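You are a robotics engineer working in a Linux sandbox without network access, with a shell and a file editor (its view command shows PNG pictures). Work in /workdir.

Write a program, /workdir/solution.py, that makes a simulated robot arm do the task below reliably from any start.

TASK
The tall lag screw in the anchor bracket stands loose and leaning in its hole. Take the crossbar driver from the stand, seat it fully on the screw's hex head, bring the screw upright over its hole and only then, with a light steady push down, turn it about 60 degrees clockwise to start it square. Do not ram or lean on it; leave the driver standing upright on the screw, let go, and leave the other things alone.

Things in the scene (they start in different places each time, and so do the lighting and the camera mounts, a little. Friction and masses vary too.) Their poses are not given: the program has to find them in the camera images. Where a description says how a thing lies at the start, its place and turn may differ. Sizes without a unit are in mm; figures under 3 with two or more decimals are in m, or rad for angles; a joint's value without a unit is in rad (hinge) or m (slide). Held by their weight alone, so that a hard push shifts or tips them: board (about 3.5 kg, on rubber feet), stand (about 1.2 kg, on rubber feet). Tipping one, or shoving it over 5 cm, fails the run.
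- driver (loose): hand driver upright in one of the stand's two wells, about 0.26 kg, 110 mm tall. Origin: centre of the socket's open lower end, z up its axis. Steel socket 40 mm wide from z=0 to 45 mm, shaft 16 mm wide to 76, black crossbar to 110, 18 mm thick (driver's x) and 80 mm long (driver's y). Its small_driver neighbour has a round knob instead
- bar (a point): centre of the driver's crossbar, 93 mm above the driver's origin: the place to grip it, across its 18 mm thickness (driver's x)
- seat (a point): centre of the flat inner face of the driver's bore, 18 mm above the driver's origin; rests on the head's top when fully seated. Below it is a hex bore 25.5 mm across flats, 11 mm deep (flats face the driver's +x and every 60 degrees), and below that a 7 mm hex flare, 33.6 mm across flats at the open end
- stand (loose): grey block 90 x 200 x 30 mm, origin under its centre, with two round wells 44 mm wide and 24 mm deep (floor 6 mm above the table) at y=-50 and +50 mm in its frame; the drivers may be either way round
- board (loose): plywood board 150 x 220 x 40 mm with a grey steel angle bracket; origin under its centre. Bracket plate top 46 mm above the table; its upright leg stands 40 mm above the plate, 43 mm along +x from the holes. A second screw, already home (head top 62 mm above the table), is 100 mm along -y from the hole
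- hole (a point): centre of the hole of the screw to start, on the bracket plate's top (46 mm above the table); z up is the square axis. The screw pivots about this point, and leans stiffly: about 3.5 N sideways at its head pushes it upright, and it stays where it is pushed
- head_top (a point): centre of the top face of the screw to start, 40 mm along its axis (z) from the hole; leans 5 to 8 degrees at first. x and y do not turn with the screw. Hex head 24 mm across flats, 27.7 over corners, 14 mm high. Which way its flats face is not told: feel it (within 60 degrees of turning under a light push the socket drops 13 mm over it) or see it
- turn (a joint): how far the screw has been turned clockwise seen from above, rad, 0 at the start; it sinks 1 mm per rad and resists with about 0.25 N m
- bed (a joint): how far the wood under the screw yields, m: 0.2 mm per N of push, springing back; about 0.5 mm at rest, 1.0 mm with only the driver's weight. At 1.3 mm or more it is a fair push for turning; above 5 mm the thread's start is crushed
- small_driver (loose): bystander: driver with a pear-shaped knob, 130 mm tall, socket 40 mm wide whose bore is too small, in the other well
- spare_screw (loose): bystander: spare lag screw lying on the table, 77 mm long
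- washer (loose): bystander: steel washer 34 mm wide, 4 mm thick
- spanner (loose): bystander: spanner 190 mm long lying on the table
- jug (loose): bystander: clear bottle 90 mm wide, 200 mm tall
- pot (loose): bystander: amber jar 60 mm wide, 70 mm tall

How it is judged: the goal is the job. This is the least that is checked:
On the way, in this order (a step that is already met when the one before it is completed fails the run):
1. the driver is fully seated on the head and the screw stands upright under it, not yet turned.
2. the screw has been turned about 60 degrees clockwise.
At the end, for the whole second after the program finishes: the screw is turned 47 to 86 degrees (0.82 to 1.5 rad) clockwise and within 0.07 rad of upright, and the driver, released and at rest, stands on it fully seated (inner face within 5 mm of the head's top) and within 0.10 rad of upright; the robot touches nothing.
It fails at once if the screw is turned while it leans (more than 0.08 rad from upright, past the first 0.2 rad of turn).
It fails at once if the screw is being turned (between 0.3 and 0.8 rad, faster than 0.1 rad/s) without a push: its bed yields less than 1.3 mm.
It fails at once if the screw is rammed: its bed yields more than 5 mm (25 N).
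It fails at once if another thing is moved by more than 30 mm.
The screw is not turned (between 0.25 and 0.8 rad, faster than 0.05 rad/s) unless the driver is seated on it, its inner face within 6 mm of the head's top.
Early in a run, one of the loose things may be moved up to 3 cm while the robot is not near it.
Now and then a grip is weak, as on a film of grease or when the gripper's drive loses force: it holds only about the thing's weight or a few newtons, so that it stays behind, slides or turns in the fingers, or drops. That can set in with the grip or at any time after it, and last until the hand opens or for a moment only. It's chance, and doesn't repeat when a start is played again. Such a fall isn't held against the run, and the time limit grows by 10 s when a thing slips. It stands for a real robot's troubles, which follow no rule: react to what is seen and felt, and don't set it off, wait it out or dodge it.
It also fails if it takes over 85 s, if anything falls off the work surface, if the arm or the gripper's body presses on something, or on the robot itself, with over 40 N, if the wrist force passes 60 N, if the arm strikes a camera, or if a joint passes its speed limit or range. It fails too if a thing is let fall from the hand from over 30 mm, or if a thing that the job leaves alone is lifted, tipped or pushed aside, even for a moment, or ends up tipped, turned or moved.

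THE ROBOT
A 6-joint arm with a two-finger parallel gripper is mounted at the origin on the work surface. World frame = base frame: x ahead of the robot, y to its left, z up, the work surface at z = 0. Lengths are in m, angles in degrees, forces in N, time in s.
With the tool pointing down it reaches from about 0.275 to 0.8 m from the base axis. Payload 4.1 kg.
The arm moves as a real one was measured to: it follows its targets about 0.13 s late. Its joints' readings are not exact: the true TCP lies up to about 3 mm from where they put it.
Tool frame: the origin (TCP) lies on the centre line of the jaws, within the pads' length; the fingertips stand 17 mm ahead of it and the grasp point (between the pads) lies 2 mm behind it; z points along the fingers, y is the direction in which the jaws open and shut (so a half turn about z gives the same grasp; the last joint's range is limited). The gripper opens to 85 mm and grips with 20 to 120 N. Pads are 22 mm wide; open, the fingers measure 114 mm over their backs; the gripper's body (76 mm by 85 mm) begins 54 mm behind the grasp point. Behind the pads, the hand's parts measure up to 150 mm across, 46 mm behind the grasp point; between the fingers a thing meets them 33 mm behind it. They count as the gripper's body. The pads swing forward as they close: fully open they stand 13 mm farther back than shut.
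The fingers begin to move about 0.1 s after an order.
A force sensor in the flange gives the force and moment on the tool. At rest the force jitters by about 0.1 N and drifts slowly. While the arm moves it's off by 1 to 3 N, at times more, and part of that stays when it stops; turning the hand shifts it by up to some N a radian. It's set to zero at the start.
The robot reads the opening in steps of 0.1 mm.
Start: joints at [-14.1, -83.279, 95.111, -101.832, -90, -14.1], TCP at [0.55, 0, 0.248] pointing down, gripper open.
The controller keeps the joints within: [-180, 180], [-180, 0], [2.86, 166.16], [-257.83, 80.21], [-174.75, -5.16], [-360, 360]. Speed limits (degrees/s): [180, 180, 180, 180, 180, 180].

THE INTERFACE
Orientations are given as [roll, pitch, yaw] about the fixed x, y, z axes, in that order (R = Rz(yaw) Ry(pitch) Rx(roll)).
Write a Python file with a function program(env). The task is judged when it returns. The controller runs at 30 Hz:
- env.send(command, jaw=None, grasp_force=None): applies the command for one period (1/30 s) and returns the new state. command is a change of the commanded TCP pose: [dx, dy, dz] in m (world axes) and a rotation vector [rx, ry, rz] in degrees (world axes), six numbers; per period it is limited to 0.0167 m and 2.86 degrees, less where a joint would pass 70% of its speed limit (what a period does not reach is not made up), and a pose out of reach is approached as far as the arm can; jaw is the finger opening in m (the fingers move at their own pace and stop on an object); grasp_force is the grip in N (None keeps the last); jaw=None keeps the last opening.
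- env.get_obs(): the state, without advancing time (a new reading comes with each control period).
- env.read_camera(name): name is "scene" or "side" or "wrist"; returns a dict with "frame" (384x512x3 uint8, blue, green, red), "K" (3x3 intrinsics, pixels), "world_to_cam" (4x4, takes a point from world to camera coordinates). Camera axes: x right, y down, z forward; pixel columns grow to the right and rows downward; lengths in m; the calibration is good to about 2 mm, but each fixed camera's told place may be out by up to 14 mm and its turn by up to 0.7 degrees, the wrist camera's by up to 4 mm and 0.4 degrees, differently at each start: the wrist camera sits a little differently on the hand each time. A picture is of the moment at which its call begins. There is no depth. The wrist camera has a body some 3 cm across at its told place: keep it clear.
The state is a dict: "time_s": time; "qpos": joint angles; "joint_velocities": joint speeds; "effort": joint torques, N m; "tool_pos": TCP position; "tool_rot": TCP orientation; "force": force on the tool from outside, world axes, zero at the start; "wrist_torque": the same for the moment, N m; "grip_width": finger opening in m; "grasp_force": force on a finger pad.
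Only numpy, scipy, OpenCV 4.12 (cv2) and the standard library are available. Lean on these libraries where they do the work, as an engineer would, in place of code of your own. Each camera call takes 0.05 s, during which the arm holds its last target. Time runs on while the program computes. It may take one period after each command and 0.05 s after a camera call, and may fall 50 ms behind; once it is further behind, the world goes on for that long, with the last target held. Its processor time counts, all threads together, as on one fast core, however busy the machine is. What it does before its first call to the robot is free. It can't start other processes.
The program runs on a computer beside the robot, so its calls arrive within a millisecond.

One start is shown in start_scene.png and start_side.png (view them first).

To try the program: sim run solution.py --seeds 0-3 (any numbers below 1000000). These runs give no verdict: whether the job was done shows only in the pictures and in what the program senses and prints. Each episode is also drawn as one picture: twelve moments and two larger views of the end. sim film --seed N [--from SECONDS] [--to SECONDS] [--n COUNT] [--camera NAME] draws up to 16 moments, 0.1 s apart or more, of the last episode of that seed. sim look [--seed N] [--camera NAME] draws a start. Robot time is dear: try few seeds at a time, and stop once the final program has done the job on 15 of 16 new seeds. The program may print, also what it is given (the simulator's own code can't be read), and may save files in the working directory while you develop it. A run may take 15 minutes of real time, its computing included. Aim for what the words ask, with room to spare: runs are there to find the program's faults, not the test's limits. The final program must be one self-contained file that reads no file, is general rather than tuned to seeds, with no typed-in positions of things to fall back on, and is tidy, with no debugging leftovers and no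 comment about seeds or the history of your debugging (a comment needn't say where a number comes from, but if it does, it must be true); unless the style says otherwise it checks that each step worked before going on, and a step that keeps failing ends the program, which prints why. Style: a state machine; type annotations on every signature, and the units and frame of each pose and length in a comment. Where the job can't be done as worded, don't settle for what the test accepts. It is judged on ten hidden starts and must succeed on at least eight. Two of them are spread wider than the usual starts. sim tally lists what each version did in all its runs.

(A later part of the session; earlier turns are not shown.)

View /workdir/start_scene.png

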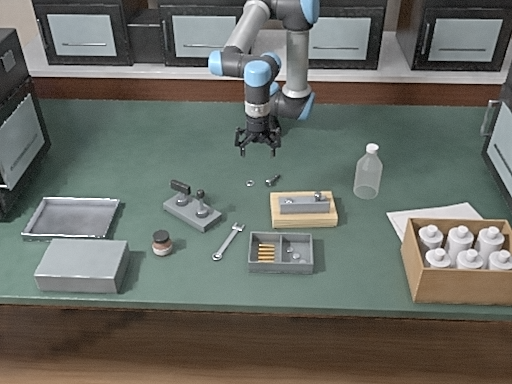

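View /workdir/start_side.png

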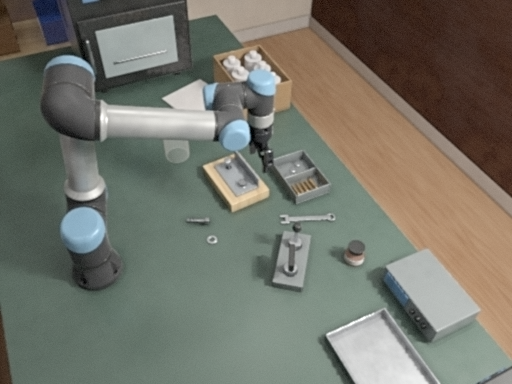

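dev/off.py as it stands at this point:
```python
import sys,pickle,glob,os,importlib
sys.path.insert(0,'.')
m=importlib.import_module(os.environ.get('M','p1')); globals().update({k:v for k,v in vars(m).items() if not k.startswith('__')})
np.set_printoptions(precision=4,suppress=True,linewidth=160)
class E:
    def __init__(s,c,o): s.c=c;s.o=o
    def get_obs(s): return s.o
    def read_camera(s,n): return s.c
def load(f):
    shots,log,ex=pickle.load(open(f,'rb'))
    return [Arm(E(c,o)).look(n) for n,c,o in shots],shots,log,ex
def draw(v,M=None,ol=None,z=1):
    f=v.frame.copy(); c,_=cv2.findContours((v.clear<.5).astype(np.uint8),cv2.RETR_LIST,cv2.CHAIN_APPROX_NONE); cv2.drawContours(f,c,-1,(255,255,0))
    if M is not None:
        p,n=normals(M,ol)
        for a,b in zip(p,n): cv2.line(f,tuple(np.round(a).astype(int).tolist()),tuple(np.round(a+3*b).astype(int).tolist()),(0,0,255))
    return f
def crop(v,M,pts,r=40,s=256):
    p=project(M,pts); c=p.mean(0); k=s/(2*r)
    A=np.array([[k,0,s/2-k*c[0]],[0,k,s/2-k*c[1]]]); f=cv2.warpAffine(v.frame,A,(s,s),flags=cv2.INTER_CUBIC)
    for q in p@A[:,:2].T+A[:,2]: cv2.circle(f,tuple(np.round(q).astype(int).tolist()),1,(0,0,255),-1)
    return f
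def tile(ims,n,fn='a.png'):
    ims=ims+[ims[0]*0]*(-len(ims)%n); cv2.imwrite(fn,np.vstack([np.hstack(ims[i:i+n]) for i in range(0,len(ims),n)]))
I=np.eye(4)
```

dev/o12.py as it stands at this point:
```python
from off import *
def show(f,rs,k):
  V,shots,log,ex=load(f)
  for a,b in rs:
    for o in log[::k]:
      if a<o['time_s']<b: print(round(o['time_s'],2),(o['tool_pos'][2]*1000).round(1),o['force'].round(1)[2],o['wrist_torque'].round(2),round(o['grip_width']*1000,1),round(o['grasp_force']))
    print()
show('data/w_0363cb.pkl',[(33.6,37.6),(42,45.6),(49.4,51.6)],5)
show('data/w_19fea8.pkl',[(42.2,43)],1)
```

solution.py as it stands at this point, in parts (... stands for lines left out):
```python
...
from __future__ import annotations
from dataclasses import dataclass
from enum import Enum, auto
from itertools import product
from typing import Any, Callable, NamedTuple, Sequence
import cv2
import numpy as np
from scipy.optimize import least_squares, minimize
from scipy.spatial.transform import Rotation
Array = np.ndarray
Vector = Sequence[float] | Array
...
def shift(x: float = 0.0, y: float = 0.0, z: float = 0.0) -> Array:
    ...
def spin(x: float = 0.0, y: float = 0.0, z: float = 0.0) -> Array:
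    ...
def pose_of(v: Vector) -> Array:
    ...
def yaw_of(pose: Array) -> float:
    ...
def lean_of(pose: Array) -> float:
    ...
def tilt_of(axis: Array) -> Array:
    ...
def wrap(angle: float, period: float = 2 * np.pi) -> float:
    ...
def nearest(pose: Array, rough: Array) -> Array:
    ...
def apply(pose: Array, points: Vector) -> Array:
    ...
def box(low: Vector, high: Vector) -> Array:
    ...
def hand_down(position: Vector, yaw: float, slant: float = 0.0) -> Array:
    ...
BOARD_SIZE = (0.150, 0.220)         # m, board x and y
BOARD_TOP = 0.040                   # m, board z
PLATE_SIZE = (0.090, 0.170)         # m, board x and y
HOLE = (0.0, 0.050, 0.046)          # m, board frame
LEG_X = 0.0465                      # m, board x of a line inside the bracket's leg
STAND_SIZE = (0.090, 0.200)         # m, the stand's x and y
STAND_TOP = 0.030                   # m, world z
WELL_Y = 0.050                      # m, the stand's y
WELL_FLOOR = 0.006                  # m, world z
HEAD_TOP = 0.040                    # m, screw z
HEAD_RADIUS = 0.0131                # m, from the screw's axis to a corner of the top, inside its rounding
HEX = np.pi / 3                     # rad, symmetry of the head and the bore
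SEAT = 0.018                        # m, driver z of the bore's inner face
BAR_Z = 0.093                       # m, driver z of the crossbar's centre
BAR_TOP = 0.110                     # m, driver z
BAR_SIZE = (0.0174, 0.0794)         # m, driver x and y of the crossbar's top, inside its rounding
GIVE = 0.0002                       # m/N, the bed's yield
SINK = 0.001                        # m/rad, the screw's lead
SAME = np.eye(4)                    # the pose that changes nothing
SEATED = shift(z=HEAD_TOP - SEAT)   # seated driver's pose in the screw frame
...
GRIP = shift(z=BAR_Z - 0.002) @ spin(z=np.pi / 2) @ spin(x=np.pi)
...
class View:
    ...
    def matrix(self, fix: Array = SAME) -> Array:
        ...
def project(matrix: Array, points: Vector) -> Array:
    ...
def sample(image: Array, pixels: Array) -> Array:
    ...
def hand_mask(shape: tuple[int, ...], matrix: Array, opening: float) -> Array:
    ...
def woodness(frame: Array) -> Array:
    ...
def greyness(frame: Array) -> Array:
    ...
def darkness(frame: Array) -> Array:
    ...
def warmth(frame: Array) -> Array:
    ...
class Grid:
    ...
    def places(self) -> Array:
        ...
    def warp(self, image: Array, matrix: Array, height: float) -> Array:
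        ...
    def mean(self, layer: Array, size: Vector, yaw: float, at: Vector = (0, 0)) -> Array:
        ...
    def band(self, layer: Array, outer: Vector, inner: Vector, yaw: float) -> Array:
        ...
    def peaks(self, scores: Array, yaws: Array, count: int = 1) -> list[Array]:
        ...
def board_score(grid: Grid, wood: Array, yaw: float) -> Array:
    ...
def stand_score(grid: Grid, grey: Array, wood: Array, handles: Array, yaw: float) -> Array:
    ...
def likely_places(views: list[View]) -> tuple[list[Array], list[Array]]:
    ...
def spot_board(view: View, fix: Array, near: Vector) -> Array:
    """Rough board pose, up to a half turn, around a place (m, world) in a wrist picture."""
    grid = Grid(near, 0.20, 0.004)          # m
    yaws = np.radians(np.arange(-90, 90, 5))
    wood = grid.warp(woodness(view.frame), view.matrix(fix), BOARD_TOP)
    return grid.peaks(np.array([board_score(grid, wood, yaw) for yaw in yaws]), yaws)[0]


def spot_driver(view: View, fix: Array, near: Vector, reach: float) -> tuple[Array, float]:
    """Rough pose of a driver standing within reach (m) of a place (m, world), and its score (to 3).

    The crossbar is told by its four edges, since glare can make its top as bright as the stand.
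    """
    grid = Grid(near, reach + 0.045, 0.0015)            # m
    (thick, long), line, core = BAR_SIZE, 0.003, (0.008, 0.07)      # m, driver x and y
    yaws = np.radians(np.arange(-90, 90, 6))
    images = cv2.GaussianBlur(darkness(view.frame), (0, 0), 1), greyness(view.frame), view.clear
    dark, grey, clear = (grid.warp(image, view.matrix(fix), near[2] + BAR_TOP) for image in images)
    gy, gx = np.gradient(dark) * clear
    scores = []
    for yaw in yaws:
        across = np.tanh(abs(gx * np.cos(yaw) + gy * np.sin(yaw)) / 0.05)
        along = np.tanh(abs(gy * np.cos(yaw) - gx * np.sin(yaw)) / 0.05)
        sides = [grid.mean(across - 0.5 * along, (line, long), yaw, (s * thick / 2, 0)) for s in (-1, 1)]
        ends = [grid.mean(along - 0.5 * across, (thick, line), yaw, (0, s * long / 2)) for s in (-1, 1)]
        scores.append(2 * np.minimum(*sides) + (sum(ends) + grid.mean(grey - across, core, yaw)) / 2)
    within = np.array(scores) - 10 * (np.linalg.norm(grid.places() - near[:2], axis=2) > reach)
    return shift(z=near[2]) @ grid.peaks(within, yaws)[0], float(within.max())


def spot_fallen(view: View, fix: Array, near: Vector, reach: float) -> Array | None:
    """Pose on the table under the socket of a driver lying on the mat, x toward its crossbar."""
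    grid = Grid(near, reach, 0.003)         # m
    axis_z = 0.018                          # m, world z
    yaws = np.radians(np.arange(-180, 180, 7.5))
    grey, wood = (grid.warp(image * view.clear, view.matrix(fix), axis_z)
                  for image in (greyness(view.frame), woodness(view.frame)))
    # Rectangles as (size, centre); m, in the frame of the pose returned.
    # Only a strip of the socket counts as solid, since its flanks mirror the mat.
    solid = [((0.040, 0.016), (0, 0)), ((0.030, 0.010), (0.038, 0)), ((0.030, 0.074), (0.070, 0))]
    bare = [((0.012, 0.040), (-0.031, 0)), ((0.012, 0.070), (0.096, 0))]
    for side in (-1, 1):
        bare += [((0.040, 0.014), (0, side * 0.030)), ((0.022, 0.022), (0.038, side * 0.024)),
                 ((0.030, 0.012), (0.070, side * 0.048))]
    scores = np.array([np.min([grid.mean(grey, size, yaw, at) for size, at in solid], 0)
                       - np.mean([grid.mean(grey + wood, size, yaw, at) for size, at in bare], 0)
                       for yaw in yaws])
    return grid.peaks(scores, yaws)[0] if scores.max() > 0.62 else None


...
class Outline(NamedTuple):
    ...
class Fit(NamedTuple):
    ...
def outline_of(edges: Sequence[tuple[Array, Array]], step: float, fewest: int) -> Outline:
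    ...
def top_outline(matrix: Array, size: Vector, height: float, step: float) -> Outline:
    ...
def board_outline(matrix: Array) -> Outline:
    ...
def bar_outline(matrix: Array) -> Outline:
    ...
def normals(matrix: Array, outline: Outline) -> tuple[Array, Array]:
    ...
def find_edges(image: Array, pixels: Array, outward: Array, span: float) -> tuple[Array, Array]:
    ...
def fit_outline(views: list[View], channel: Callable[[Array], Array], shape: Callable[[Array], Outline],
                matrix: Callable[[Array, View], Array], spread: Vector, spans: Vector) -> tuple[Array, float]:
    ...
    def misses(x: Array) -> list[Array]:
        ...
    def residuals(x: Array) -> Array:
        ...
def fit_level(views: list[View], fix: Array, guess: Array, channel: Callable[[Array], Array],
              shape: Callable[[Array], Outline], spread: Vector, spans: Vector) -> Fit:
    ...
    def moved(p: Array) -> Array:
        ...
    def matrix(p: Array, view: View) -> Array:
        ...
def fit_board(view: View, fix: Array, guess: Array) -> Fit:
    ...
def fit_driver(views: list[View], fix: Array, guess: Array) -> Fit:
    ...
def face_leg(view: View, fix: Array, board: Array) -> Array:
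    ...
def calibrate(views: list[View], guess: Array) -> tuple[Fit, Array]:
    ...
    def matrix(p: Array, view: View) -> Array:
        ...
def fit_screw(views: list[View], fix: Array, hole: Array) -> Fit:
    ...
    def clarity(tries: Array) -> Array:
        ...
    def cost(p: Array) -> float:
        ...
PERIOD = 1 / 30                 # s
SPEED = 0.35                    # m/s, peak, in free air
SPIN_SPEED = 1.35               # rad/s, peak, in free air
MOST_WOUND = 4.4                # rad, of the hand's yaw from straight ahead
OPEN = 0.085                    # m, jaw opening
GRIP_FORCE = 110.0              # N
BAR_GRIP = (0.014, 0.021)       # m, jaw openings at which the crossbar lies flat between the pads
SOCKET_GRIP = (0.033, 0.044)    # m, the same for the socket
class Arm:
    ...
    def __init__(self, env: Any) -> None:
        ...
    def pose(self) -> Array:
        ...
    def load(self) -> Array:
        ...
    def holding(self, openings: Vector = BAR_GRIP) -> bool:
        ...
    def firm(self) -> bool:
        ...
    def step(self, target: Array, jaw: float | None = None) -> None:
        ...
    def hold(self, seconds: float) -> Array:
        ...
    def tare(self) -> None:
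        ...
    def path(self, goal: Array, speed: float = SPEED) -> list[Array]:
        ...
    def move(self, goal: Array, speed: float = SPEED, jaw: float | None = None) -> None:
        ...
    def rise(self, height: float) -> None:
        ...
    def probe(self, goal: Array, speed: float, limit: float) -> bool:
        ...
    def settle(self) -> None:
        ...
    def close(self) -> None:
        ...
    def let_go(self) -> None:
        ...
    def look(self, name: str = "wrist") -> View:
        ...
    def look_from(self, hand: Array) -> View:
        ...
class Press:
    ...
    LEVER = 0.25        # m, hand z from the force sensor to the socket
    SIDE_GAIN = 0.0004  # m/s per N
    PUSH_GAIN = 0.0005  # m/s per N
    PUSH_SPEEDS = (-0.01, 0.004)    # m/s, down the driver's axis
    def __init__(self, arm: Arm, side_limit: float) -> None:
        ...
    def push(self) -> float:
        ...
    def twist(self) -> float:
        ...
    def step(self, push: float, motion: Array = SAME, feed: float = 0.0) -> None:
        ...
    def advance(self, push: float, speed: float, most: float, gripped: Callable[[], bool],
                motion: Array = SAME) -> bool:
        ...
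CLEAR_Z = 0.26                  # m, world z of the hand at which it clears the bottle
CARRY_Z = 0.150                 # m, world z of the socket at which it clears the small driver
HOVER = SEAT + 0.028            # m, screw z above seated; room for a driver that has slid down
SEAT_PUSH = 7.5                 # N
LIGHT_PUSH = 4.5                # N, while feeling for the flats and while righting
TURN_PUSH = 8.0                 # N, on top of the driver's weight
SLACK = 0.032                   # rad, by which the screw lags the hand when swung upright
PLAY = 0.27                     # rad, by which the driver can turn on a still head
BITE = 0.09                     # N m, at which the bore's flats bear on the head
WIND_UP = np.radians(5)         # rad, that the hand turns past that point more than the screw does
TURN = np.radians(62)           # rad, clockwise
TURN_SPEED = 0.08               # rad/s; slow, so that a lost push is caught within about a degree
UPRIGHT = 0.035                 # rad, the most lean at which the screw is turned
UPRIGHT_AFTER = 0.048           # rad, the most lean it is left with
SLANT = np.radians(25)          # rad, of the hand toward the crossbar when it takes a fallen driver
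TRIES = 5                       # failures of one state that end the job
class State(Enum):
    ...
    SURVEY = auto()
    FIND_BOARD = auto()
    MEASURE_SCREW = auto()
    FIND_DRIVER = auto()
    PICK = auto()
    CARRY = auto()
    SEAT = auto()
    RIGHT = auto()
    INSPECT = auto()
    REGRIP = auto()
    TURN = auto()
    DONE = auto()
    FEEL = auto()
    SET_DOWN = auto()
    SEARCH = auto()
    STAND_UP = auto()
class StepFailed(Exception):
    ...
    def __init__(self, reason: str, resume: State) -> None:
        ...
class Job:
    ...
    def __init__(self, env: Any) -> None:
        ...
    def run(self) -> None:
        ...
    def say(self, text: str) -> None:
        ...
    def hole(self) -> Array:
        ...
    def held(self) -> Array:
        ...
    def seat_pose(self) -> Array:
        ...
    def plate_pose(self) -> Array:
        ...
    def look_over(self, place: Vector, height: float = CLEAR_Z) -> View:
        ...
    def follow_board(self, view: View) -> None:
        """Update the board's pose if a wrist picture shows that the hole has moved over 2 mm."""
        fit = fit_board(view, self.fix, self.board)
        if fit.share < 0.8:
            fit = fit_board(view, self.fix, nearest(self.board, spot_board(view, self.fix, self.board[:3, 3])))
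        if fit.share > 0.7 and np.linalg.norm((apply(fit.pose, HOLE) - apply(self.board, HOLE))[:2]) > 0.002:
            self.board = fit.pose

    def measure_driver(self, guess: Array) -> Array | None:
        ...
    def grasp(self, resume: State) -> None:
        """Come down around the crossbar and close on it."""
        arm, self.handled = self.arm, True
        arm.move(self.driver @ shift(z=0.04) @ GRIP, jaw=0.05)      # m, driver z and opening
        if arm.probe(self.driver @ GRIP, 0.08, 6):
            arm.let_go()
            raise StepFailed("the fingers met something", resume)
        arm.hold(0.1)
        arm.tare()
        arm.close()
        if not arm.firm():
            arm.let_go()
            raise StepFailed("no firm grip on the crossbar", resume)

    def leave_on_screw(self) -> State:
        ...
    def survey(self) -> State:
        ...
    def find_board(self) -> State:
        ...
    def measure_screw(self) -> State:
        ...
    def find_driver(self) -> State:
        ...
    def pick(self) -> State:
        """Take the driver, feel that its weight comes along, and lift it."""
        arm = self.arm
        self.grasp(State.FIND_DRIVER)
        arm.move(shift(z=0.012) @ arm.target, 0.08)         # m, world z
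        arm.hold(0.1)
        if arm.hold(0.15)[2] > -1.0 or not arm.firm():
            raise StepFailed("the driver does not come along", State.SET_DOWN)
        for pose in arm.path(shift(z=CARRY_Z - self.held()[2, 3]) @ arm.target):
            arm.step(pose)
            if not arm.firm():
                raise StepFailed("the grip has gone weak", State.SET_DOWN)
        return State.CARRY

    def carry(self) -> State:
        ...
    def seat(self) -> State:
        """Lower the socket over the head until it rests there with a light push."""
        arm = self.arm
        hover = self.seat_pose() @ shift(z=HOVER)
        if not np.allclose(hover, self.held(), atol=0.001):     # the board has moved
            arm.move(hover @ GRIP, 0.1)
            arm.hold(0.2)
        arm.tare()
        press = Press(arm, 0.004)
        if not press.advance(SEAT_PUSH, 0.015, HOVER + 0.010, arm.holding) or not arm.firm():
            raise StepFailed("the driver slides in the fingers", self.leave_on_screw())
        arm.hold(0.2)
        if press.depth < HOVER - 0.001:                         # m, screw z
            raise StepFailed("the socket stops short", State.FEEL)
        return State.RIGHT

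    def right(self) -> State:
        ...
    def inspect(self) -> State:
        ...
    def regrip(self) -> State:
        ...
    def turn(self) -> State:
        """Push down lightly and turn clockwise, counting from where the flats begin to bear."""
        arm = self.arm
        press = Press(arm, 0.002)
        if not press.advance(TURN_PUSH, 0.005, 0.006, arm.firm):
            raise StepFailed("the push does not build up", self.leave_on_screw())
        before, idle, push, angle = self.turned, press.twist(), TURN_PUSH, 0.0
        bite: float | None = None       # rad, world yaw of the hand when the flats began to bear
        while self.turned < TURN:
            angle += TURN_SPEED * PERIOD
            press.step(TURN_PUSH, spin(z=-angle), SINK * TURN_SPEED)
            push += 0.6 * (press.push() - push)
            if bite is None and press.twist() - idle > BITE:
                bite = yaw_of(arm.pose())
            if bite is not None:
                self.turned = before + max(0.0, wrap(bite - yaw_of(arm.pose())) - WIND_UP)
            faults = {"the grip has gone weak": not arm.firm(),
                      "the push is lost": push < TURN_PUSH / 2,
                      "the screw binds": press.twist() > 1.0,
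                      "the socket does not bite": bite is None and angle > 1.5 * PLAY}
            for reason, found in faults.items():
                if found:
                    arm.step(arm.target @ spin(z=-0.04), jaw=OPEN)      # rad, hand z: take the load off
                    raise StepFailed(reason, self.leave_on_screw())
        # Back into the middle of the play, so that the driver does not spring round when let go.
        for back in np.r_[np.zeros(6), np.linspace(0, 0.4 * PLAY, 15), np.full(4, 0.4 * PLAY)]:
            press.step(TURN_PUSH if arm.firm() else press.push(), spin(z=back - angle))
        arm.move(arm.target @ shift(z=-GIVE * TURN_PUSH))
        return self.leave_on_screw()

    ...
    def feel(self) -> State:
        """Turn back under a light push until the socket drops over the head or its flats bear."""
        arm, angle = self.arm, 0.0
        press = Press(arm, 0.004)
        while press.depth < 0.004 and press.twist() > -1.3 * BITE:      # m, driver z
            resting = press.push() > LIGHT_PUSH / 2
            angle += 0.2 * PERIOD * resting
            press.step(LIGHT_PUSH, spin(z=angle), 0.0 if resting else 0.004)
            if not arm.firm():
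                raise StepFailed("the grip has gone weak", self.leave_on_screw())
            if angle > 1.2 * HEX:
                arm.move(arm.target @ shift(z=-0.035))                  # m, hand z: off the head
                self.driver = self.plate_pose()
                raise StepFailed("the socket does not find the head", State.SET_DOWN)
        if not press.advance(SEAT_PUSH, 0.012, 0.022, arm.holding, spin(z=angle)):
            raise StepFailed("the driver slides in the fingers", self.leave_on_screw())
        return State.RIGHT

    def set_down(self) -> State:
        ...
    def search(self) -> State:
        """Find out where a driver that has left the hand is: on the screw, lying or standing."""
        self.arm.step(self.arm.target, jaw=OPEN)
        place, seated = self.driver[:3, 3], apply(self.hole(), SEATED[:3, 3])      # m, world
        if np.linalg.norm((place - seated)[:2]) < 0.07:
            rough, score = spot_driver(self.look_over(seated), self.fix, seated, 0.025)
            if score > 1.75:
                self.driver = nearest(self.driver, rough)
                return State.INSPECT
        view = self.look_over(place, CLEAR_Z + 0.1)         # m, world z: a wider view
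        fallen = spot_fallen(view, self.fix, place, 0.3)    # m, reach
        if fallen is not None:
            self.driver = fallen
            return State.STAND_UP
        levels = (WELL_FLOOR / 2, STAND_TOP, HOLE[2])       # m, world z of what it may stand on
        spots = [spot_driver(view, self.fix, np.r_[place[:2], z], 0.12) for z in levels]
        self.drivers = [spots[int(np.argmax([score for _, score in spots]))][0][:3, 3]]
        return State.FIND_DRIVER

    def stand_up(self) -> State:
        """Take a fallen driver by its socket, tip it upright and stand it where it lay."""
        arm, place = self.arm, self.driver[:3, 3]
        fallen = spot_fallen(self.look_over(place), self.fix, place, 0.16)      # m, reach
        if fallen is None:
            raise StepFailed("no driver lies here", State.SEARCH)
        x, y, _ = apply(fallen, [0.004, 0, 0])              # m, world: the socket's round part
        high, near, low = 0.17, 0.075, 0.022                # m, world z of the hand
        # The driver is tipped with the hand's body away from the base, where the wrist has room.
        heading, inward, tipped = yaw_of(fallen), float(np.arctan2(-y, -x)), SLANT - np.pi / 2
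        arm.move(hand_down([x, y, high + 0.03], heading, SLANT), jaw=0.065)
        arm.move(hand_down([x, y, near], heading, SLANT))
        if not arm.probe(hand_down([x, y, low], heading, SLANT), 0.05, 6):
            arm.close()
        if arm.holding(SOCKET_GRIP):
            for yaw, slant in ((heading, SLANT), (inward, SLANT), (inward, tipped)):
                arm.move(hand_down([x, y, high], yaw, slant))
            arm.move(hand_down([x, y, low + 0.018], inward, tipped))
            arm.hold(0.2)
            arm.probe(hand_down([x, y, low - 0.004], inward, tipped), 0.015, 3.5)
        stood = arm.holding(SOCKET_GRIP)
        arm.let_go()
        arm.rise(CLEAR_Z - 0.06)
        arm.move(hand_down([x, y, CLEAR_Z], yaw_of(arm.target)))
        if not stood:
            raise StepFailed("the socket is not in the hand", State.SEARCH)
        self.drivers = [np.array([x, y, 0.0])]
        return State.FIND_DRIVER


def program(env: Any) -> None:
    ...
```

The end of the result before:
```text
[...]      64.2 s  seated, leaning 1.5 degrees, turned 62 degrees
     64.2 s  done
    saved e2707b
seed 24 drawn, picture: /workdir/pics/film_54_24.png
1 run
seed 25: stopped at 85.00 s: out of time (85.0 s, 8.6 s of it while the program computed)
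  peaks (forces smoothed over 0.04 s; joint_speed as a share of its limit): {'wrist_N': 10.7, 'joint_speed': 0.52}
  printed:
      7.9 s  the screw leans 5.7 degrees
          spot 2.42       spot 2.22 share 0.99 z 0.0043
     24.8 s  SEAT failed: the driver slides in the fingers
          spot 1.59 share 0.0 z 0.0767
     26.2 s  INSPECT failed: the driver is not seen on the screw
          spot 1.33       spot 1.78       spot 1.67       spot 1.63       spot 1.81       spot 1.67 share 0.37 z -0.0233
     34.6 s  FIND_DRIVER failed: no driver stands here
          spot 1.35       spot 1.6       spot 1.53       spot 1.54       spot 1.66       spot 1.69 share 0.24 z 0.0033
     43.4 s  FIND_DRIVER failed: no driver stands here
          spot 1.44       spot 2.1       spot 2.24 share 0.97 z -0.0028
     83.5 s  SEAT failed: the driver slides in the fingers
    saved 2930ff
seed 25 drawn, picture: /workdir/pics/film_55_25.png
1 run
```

```bash
cd /workdir; sim film --seed 25 --from 23 --to 26 --n 12 --camera wrist; cat > dev/o12.py <<'E'
from off import *
V,shots,log,ex=load('data/w_2930ff.pkl')
for o in log[::3]:
      if 22.3<o['time_s']<24.8: print(round(o['time_s'],2),(o['tool_pos']*1000).round(1),o['force'].round(1)[2],o['wrist_torque'].round(2),round(o['grip_width']*1000,1),round(o['grasp_force']))
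print(apply(ex['board'],HOLE))
tile([v.frame for v,s in zip(V,shots) if 19<s[2]['time_s']<50][:12],4)
E
M=solution python3 dev/o12.py
```

View /workdir/a.png

```text
picture: /workdir/pics/part_1_25.png
22.34 [546.5  93.7 187.6] -1.9 [-0.15  0.18 -0.  ] 16.9 107
22.44 [546.6  93.7 186.1] -1.4 [-0.14  0.17 -0.  ] 16.9 107
22.54 [546.7  93.8 184.6] 0.3 [-0.15  0.19 -0.01] 16.9 107
22.64 [546.8  93.9 183.1] -0.1 [-0.13  0.19 -0.01] 16.9 107
22.74 [546.9  94.  181.6] -0.4 [-0.14  0.19 -0.01] 16.9 107
22.84 [547.1  94.1 180.1] -0.6 [-0.16  0.2  -0.02] 16.9 107
22.94 [547.2  94.2 178.6] -1.4 [-0.16  0.21 -0.01] 16.9 107
23.04 [547.3  94.3 177.2] -1.7 [-0.17  0.17 -0.03] 16.9 107
23.14 [547.4  94.3 175.7] -2.0 [-0.15  0.19 -0.03] 16.9 107
23.24 [547.5  94.4 174.2] -1.8 [-0.14  0.18 -0.  ] 16.9 107
23.34 [547.7  94.5 172.7] -0.6 [-0.14  0.2  -0.01] 16.9 107
23.44 [547.8  94.6 171.2] 0.0 [-0.14  0.2  -0.01] 16.9 107
23.54 [547.9  94.7 169.7] 0.2 [-0.15  0.18 -0.01] 16.9 107
23.64 [548.   94.8 168.2] 0.3 [-0.13  0.31 -0.  ] 16.9 107
23.74 [548.2  94.8 166.9] 3.1 [-0.14  0.53  0.01] 16.9 108
23.84 [548.3  94.9 165.8] 6.1 [-0.13  0.78  0.01] 16.9 108
23.94 [548.4  94.9 165.6] 7.0 [-0.13  0.89  0.02] 16.9 108
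24.04 [548.3  94.9 165.2] 1.1 [-0.11  0.15 -0.02] 30.0 0
24.14 [548.3  94.9 165.1] 1.4 [-0.11  0.13 -0.  ] 45.0 0
24.24 [548.3  94.9 165.1] 1.0 [-0.12  0.13 -0.01] 59.8 0
24.34 [548.3  94.9 165.2] 0.7 [-0.11  0.13 -0.01] 74.0 0
24.44 [547.9  94.7 168.2] -0.8 [-0.12  0.13 -0.02] 84.8 0
24.54 [547.   94.1 179. ] 1.0 [-0.11  0.16 -0.01] 85.0 0
24.64 [546.   93.2 195.4] -0.7 [-0.12  0.12 -0.  ] 85.0 0
24.74 [544.9  92.2 211.6] 0.3 [-0.12  0.14 -0.01] 85.0 0
[0.5578 0.1019 0.0473]
```

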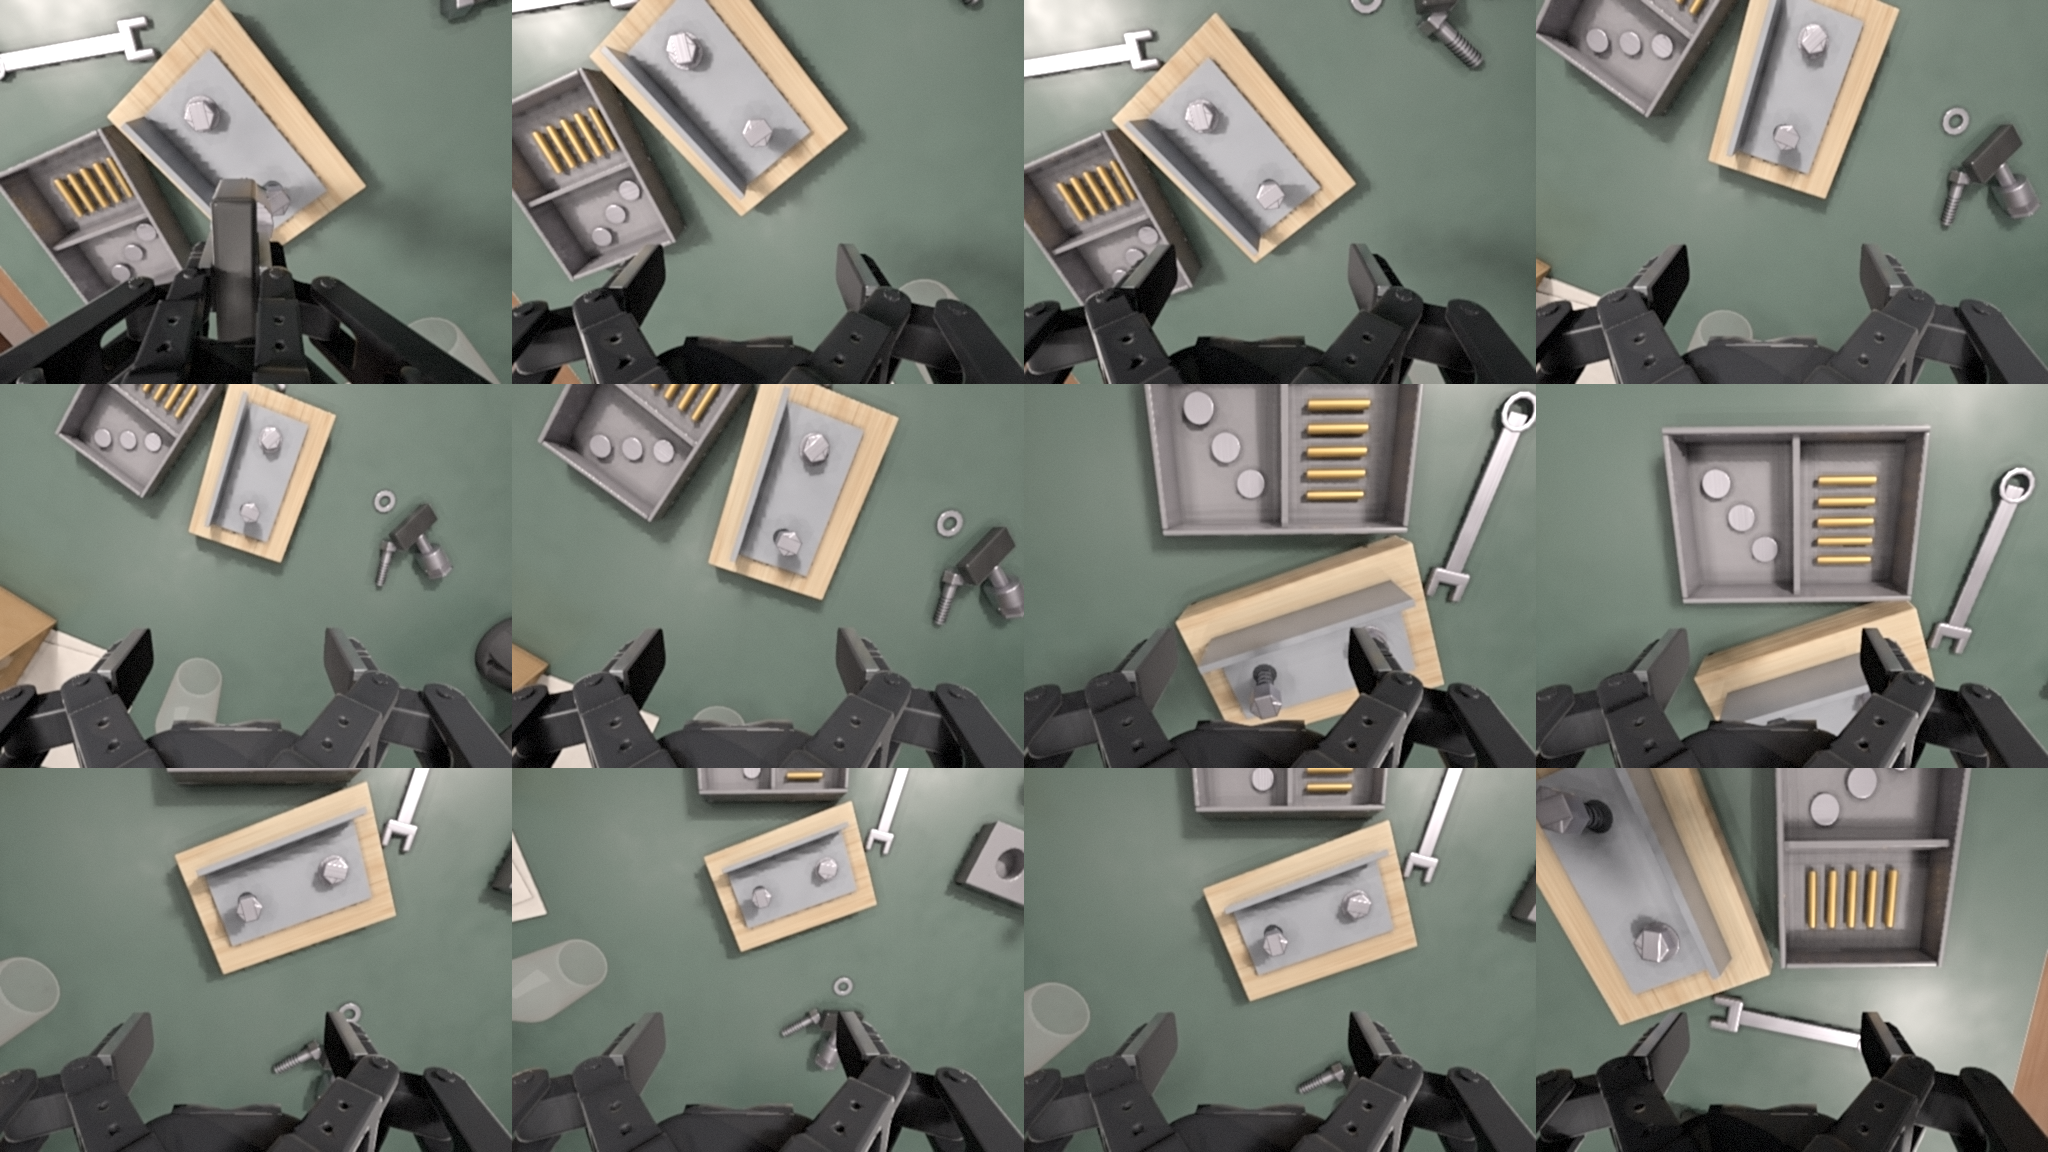

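```bash
cd /workdir; cat > dev/o13.py <<'E'
from off import *
op=Grid.peaks; SC=[]
def pk(s,sc,y,c=1):
    r=op(s,sc,y,c); SC.append((r[0][:2,3].round(3).tolist(),round(yaw_of(r[0]),2),round(float(sc.max()),2))); return r
src=open('solution.py').read().replace('scores.max() > 0.62','True'); exec(src,m.__dict__); m.Grid.peaks=pk
op=m.Grid.__dict__['peaks'] if False else op
for f in sorted(glob.glob('data/[wd]_*')):
    V,shots,log,ex=load(f);fix=ex['fix'];print(f,ex['board'][:2,3])
    for i,(v,s) in enumerate(zip(V,shots)):
        if i==2 or s[2]['tool_pos'][2]>.35 or (s[2]['tool_pos'][2]>.25 and s[2]['time_s']>20 and 'w_29' in f):
            m.spot_fallen(v,fix,s[2]['tool_pos'],.3);print('  ',round(s[2]['time_s']),s[2]['tool_pos'][2].round(2),SC[-1])
E
M=solution python3 dev/o13.py
```

```text
data/d_6c2786.pkl [0.5443 0.1998]
   2 0.26 ([0.643, -0.068], -0.52, 0.6)
   24 0.36 ([0.525, -0.042], -2.49, 0.79)
   57 0.36 ([0.678, -0.112], 2.23, 0.42)
data/d_6f78a7.pkl [0.5544 0.2577]
   2 0.26 ([0.595, -0.038], -2.62, 0.56)
   22 0.36 ([0.552, 0.067], 2.62, 0.72)
data/d_9781ee.pkl [0.4917 0.1701]
   2 0.26 ([0.539, 0.456], 0.52, 0.41)
   23 0.36 ([0.403, -0.018], 2.23, 0.75)
data/d_b27a11.pkl [0.4998 0.1061]
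   2 0.26 ([0.654, -0.057], 2.88, 0.43)
   26 0.36 ([0.485, -0.122], 2.36, 0.84)
data/d_c96139.pkl [0.5288 0.2503]
   2 0.26 ([0.277, 0.411], -0.52, 0.55)
   26 0.36 ([0.55, 0.03], -2.49, 0.84)
data/w_0363cb.pkl [0.4946 0.1408]
   2 0.26 ([0.288, 0.104], 0.52, 0.29)
data/w_19fea8.pkl [0.5663 0.1167]
   2 0.26 ([0.655, -0.053], -0.26, 0.43)
data/w_2930ff.pkl [0.5746 0.0547]
   1 0.26 ([0.641, -0.228], -3.14, 0.55)
   28 0.26 ([0.266, -0.02], -0.26, 0.58)
   29 0.36 ([0.267, -0.021], -0.26, 0.61)
   32 0.26 ([0.272, -0.027], -3.01, 0.61)
   37 0.26 ([0.281, -0.024], 0.52, 0.47)
   37 0.36 ([0.312, 0.056], -1.31, 0.58)
   40 0.26 ([0.315, 0.062], -1.18, 0.56)
   45 0.26 ([0.275, -0.028], -0.26, 0.57)
   46 0.36 ([0.264, -0.036], 0.0, 0.72)
   49 0.26 ([0.267, -0.018], -0.26, 0.79)
   70 0.26 ([0.225, 0.016], -0.92, 0.55)
data/w_2bc619.pkl [0.4904 0.1493]
   2 0.26 ([0.582, -0.132], 0.0, 0.62)
data/w_e2707b.pkl [0.457  0.1114]
   2 0.26 ([0.373, -0.073], 0.13, 0.48)
```

```bash
cd /workdir; python3 - <<'E'
s=open('solution.py').read()
def rep(a,b):
    global s
    assert s.count(a)==1,a
    s=s.replace(a,b)
rep('''reach: float) -> Array | None:
    """Pose on the table under the socket of a driver lying on the mat, x toward its crossbar."""''','''reach: float) -> tuple[Array, float]:
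    """Rough pose of a driver lying within reach (m) of a place (m, world), and its score (to 1).

    The pose is on the table under the middle of the socket, with x toward the crossbar.
    """''')
rep("return grid.peaks(scores, yaws)[0] if scores.max() > 0.62 else None","return grid.peaks(scores, yaws)[0], float(scores.max())")
rep('''        fallen = spot_fallen(view, self.fix, place, 0.3)    # m, reach
        if fallen is not None:
            self.driver = fallen
            return State.STAND_UP
        levels = (WELL_FLOOR / 2, STAND_TOP, HOLE[2])       # m, world z of what it may stand on
        spots = [spot_driver(view, self.fix, np.r_[place[:2], z], 0.12) for z in levels]
        self.drivers = [spots[int(np.argmax([score for _, score in spots]))][0][:3, 3]]
        return State.FIND_DRIVER
''','''        fallen, score = spot_fallen(view, self.fix, place, 0.35)        # m, reach
        if score < 0.68:
            levels = (WELL_FLOOR / 2, STAND_TOP, HOLE[2])   # m, world z of what it may stand on
            poses, scores = zip(*(spot_driver(view, self.fix, np.r_[place[:2], z], 0.12) for z in levels))
            if max(scores) > 1.85:
                self.drivers = [poses[int(np.argmax(scores))][:3, 3]]
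                return State.FIND_DRIVER
        self.drivers = [fallen[:3, 3]]
        return State.STAND_UP
''')
rep('''        arm, place = self.arm, self.driver[:3, 3]
        fallen = spot_fallen(self.look_over(place), self.fix, place, 0.16)      # m, reach
        if fallen is None:
            raise StepFailed("no driver lies here", State.SEARCH)
''','''        arm, place = self.arm, self.drivers[0]
        fallen, score = spot_fallen(self.look_over(place), self.fix, place, 0.16)       # m, reach
        if score < 0.62:
            raise StepFailed("no driver lies here", State.SEARCH)
        self.driver = fallen
''')
rep('''arm.holding) or not arm.firm():
            raise StepFailed("the driver slides in the fingers", self.leave_on_screw())
        arm.hold(0.2)''','''arm.holding):
            raise StepFailed("the driver slides in the fingers", self.leave_on_screw())
        arm.hold(0.2)''')
rep('''        """Turn back under a light push until the socket drops over the head or its flats bear."""''','''        """Turn back under a light push until the socket drops over the head or its flats bear.

        A weak grip does not stop this: a driver let go while perched on the head would topple.
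        """''')
rep('''            if not arm.firm():
                raise StepFailed("the grip has gone weak", self.leave_on_screw())
            if angle > 1.2 * HEX:''','''            if not arm.holding():
                raise StepFailed("the driver has left the fingers", self.leave_on_screw())
            if angle > 1.2 * HEX:''')
rep("and its score (to 3)","and its score (to 3.5)")
open('solution.py','w').write(s)
E
(cat solution.py dev/rec.py dev/tail_check.py; echo "MODE=1"; cat dev/tail_weak.py) > dev/run_weak1.py; sim run dev/run_weak1.py --seeds 25; sim run solution.py --seeds 100-103
```

```text
seed 25: ran (65.39 s, 2.08 s of it while the program computed)
  peaks (forces smoothed over 0.04 s; joint_speed as a share of its limit): {'wrist_N': 8.11, 'joint_speed': 0.52}
  printed:
      7.9 s  the screw leans 5.8 degrees
          spot 2.41       spot 2.21 share 1.0 z 0.0043
     24.0 s  SEAT failed: the socket stops short
     28.7 s  RIGHT failed: the grip has gone weak
          spot 2.32 share 0.98 z 0.0651
     30.2 s  seated, leaning 7.1 degrees, turned 0 degrees
     30.2 s  INSPECT failed: the screw still leans
          spot 2.22 share 0.99 z 0.0659
     36.8 s  seated, leaning 1.6 degrees, turned 0 degrees
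     40.1 s  TURN failed: the push does not build up
          spot 2.28 share 0.99 z 0.0655
     41.5 s  seated, leaning 1.9 degrees, turned 0 degrees
          spot 2.03 share 0.88 z 0.0641
     63.9 s  seated, leaning 2.0 degrees, turned 62 degrees
     63.9 s  done
    saved 2930ff
seed 25 drawn, picture: /workdir/pics/film_56_25.png
1 run
seed 100: ran (54.32 s, 1.43 s of it while the program computed)
  peaks (forces smoothed over 0.04 s; joint_speed as a share of its limit): {'wrist_N': 8.61, 'joint_speed': 0.49}
  printed:
      8.3 s  the screw leans 4.8 degrees
     29.6 s  seated, leaning 0.5 degrees, turned 0 degrees
     52.8 s  seated, leaning 1.0 degrees, turned 62 degrees
     52.8 s  done
seed 101: ran (54.63 s, 1.61 s of it while the program computed)
  peaks (forces smoothed over 0.04 s; joint_speed as a share of its limit): {'wrist_N': 8.91, 'joint_speed': 0.51}
  printed:
      8.6 s  the screw leans 5.6 degrees
     30.1 s  seated, leaning 0.9 degrees, turned 0 degrees
     53.1 s  seated, leaning 1.3 degrees, turned 62 degrees
     53.1 s  done
seed 102: ran (60.29 s, 1.71 s of it while the program computed)
  peaks (forces smoothed over 0.04 s; joint_speed as a share of its limit): {'wrist_N': 8.69, 'joint_speed': 0.55}
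  printed:
      8.4 s  the screw leans 5.7 degrees
     28.8 s  seated, leaning 2.2 degrees, turned 0 degrees
     28.8 s  INSPECT failed: the screw still leans
     35.5 s  seated, leaning 0.3 degrees, turned 0 degrees
     58.8 s  seated, leaning 0.7 degrees, turned 62 degrees
     58.8 s  done
seed 103: ran (59.55 s, 1.6 s of it while the program computed)
  peaks (forces smoothed over 0.04 s; joint_speed as a share of its limit): {'wrist_N': 8.29, 'joint_speed': 0.51}
  printed:
      8.5 s  the screw leans 6.0 degrees
     28.5 s  seated, leaning 2.3 degrees, turned 0 degrees
     28.5 s  INSPECT failed: the screw still leans
     35.1 s  seated, leaning 0.8 degrees, turned 0 degrees
     58.0 s  seated, leaning 1.1 degrees, turned 62 degrees
     58.0 s  done
seed 100 drawn, picture: /workdir/pics/film_60_100.png
seed 101 drawn, picture: /workdir/pics/film_60_101.png
seed 102 drawn, picture: /workdir/pics/film_60_102.png
seed 103 drawn, picture: /workdir/pics/film_60_103.png
4 run
```

```bash
cd /workdir; python3 - <<'E'
s=open('solution.py').read()
def rep(a,b):
    global s
    assert s.count(a)==1,a
    s=s.replace(a,b)
rep('''        """Update the board's pose if a wrist picture shows that the hole has moved over 2 mm."""
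''','''        """Update the board's pose if a wrist picture from over it shows the hole moved over 2 mm."""
        if np.linalg.norm((self.arm.target - self.hole())[:2, 3]) > 0.12:       # m, world x and y
            return
''')
rep("# Back into the middle of the play, so that","# Unwind into the play, so that")
open('solution.py','w').write(s)
import ast
t=ast.parse(s)
for n in ast.walk(t):
    if isinstance(n,ast.Lambda): print('lambda',n.lineno)
    if isinstance(n,ast.FunctionDef) and (n.returns is None or any(a.annotation is None and a.arg!='self' for a in n.args.args)): print(n.name)
import re
for w in set(re.findall(r'^(?:def |class )?([A-Za-z_]+)\b',s,re.M))|set(re.findall(r'def (\w+)',s)):
    if len(re.findall(r'\b'+w+r'\b',s))==1: print('once',w)
print(max(map(len,s.splitlines())),len(s.splitlines()))
E
sim run solution.py --seeds 200-207
```

```text
once seat
once find_board
once carry
once pick
once inspect
once find_driver
once program
once survey
once Units
once regrip
once set_down
once measure_screw
once stand_up
111 1105
seed 200: ran (52.75 s, 1.37 s of it while the program computed)
  peaks (forces smoothed over 0.04 s; joint_speed as a share of its limit): {'wrist_N': 8.36, 'joint_speed': 0.54}
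  printed:
      8.5 s  the screw leans 6.4 degrees
     28.4 s  seated, leaning 0.6 degrees, turned 0 degrees
     51.2 s  seated, leaning 1.0 degrees, turned 62 degrees
     51.2 s  done
seed 201: ran (79.33 s, 1.98 s of it while the program computed)
  peaks (forces smoothed over 0.04 s; joint_speed as a share of its limit): {'wrist_N': 9.04, 'joint_speed': 0.49}
  printed:
      8.1 s  the screw leans 6.8 degrees
     29.2 s  seated, leaning 1.6 degrees, turned 0 degrees
     43.7 s  TURN failed: the grip has gone weak
     45.2 s  seated, leaning 2.0 degrees, turned 34 degrees
     48.5 s  TURN failed: the push does not build up
     49.9 s  seated, leaning 2.0 degrees, turned 34 degrees
     49.9 s  INSPECT failed: the screw still leans
     53.2 s  RIGHT failed: the grip has gone weak
     54.7 s  seated, leaning 2.0 degrees, turned 34 degrees
     54.7 s  INSPECT failed: the screw still leans
     61.2 s  seated, leaning 0.6 degrees, turned 34 degrees
     77.8 s  seated, leaning 0.6 degrees, turned 62 degrees
     77.8 s  done
seed 202: ran (53.28 s, 1.19 s of it while the program computed)
  peaks (forces smoothed over 0.04 s; joint_speed as a share of its limit): {'wrist_N': 9.06, 'joint_speed': 0.52}
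  printed:
      7.9 s  the screw leans 5.0 degrees
     28.3 s  seated, leaning 0.9 degrees, turned 0 degrees
     51.8 s  seated, leaning 1.3 degrees, turned 62 degrees
     51.8 s  done
seed 203: ran (62.93 s, 1.51 s of it while the program computed)
  peaks (forces smoothed over 0.04 s; joint_speed as a share of its limit): {'wrist_N': 8.6, 'joint_speed': 0.54}
  printed:
      8.0 s  the screw leans 6.3 degrees
     26.9 s  seated, leaning 2.1 degrees, turned 0 degrees
     26.9 s  INSPECT failed: the screw still leans
     33.5 s  seated, leaning 1.2 degrees, turned 0 degrees
     36.8 s  TURN failed: the push does not build up
     38.2 s  seated, leaning 1.4 degrees, turned 0 degrees
     61.4 s  seated, leaning 1.4 degrees, turned 62 degrees
     61.4 s  done
seed 204: ran (52.58 s, 1.36 s of it while the program computed)
  peaks (forces smoothed over 0.04 s; joint_speed as a share of its limit): {'wrist_N': 7.97, 'joint_speed': 0.59}
  printed:
      8.2 s  the screw leans 5.7 degrees
     27.9 s  seated, leaning 1.6 degrees, turned 0 degrees
     51.1 s  seated, leaning 1.6 degrees, turned 62 degrees
     51.1 s  done
seed 205: ran (52.37 s, 1.28 s of it while the program computed)
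  peaks (forces smoothed over 0.04 s; joint_speed as a share of its limit): {'wrist_N': 8.71, 'joint_speed': 0.54}
  printed:
      8.4 s  the screw leans 5.2 degrees
     29.3 s  seated, leaning 1.9 degrees, turned 0 degrees
     50.9 s  seated, leaning 1.5 degrees, turned 62 degrees
     50.9 s  done
seed 206: ran (66.48 s, 1.61 s of it while the program computed)
  peaks (forces smoothed over 0.04 s; joint_speed as a share of its limit): {'wrist_N': 9.03, 'joint_speed': 0.49}
  printed:
      8.7 s  the screw leans 6.8 degrees
     17.5 s  PICK failed: the driver does not come along
     41.6 s  seated, leaning 0.6 degrees, turned 0 degrees
     65.0 s  seated, leaning 0.8 degrees, turned 62 degrees
     65.0 s  done
seed 207: ran (63.93 s, 1.76 s of it while the program computed)
  peaks (forces smoothed over 0.04 s; joint_speed as a share of its limit): {'wrist_N': 8.25, 'joint_speed': 0.63}
  printed:
      8.3 s  the screw leans 6.7 degrees
     16.3 s  PICK failed: the driver does not come along
     39.5 s  seated, leaning 1.1 degrees, turned 0 degrees
     62.4 s  seated, leaning 1.1 degrees, turned 62 degrees
     62.4 s  done
seed 200 drawn, picture: /workdir/pics/film_68_200.png
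seed 201 drawn, picture: /workdir/pics/film_68_201.png
seed 202 drawn, picture: /workdir/pics/film_68_202.png
seed 203 drawn, picture: /workdir/pics/film_68_203.png
seed 204 drawn, picture: /workdir/pics/film_68_204.png
seed 205 drawn, picture: /workdir/pics/film_68_205.png
seed 206 drawn, picture: /workdir/pics/film_68_206.png
seed 207 drawn, picture: /workdir/pics/film_68_207.png
8 run
```

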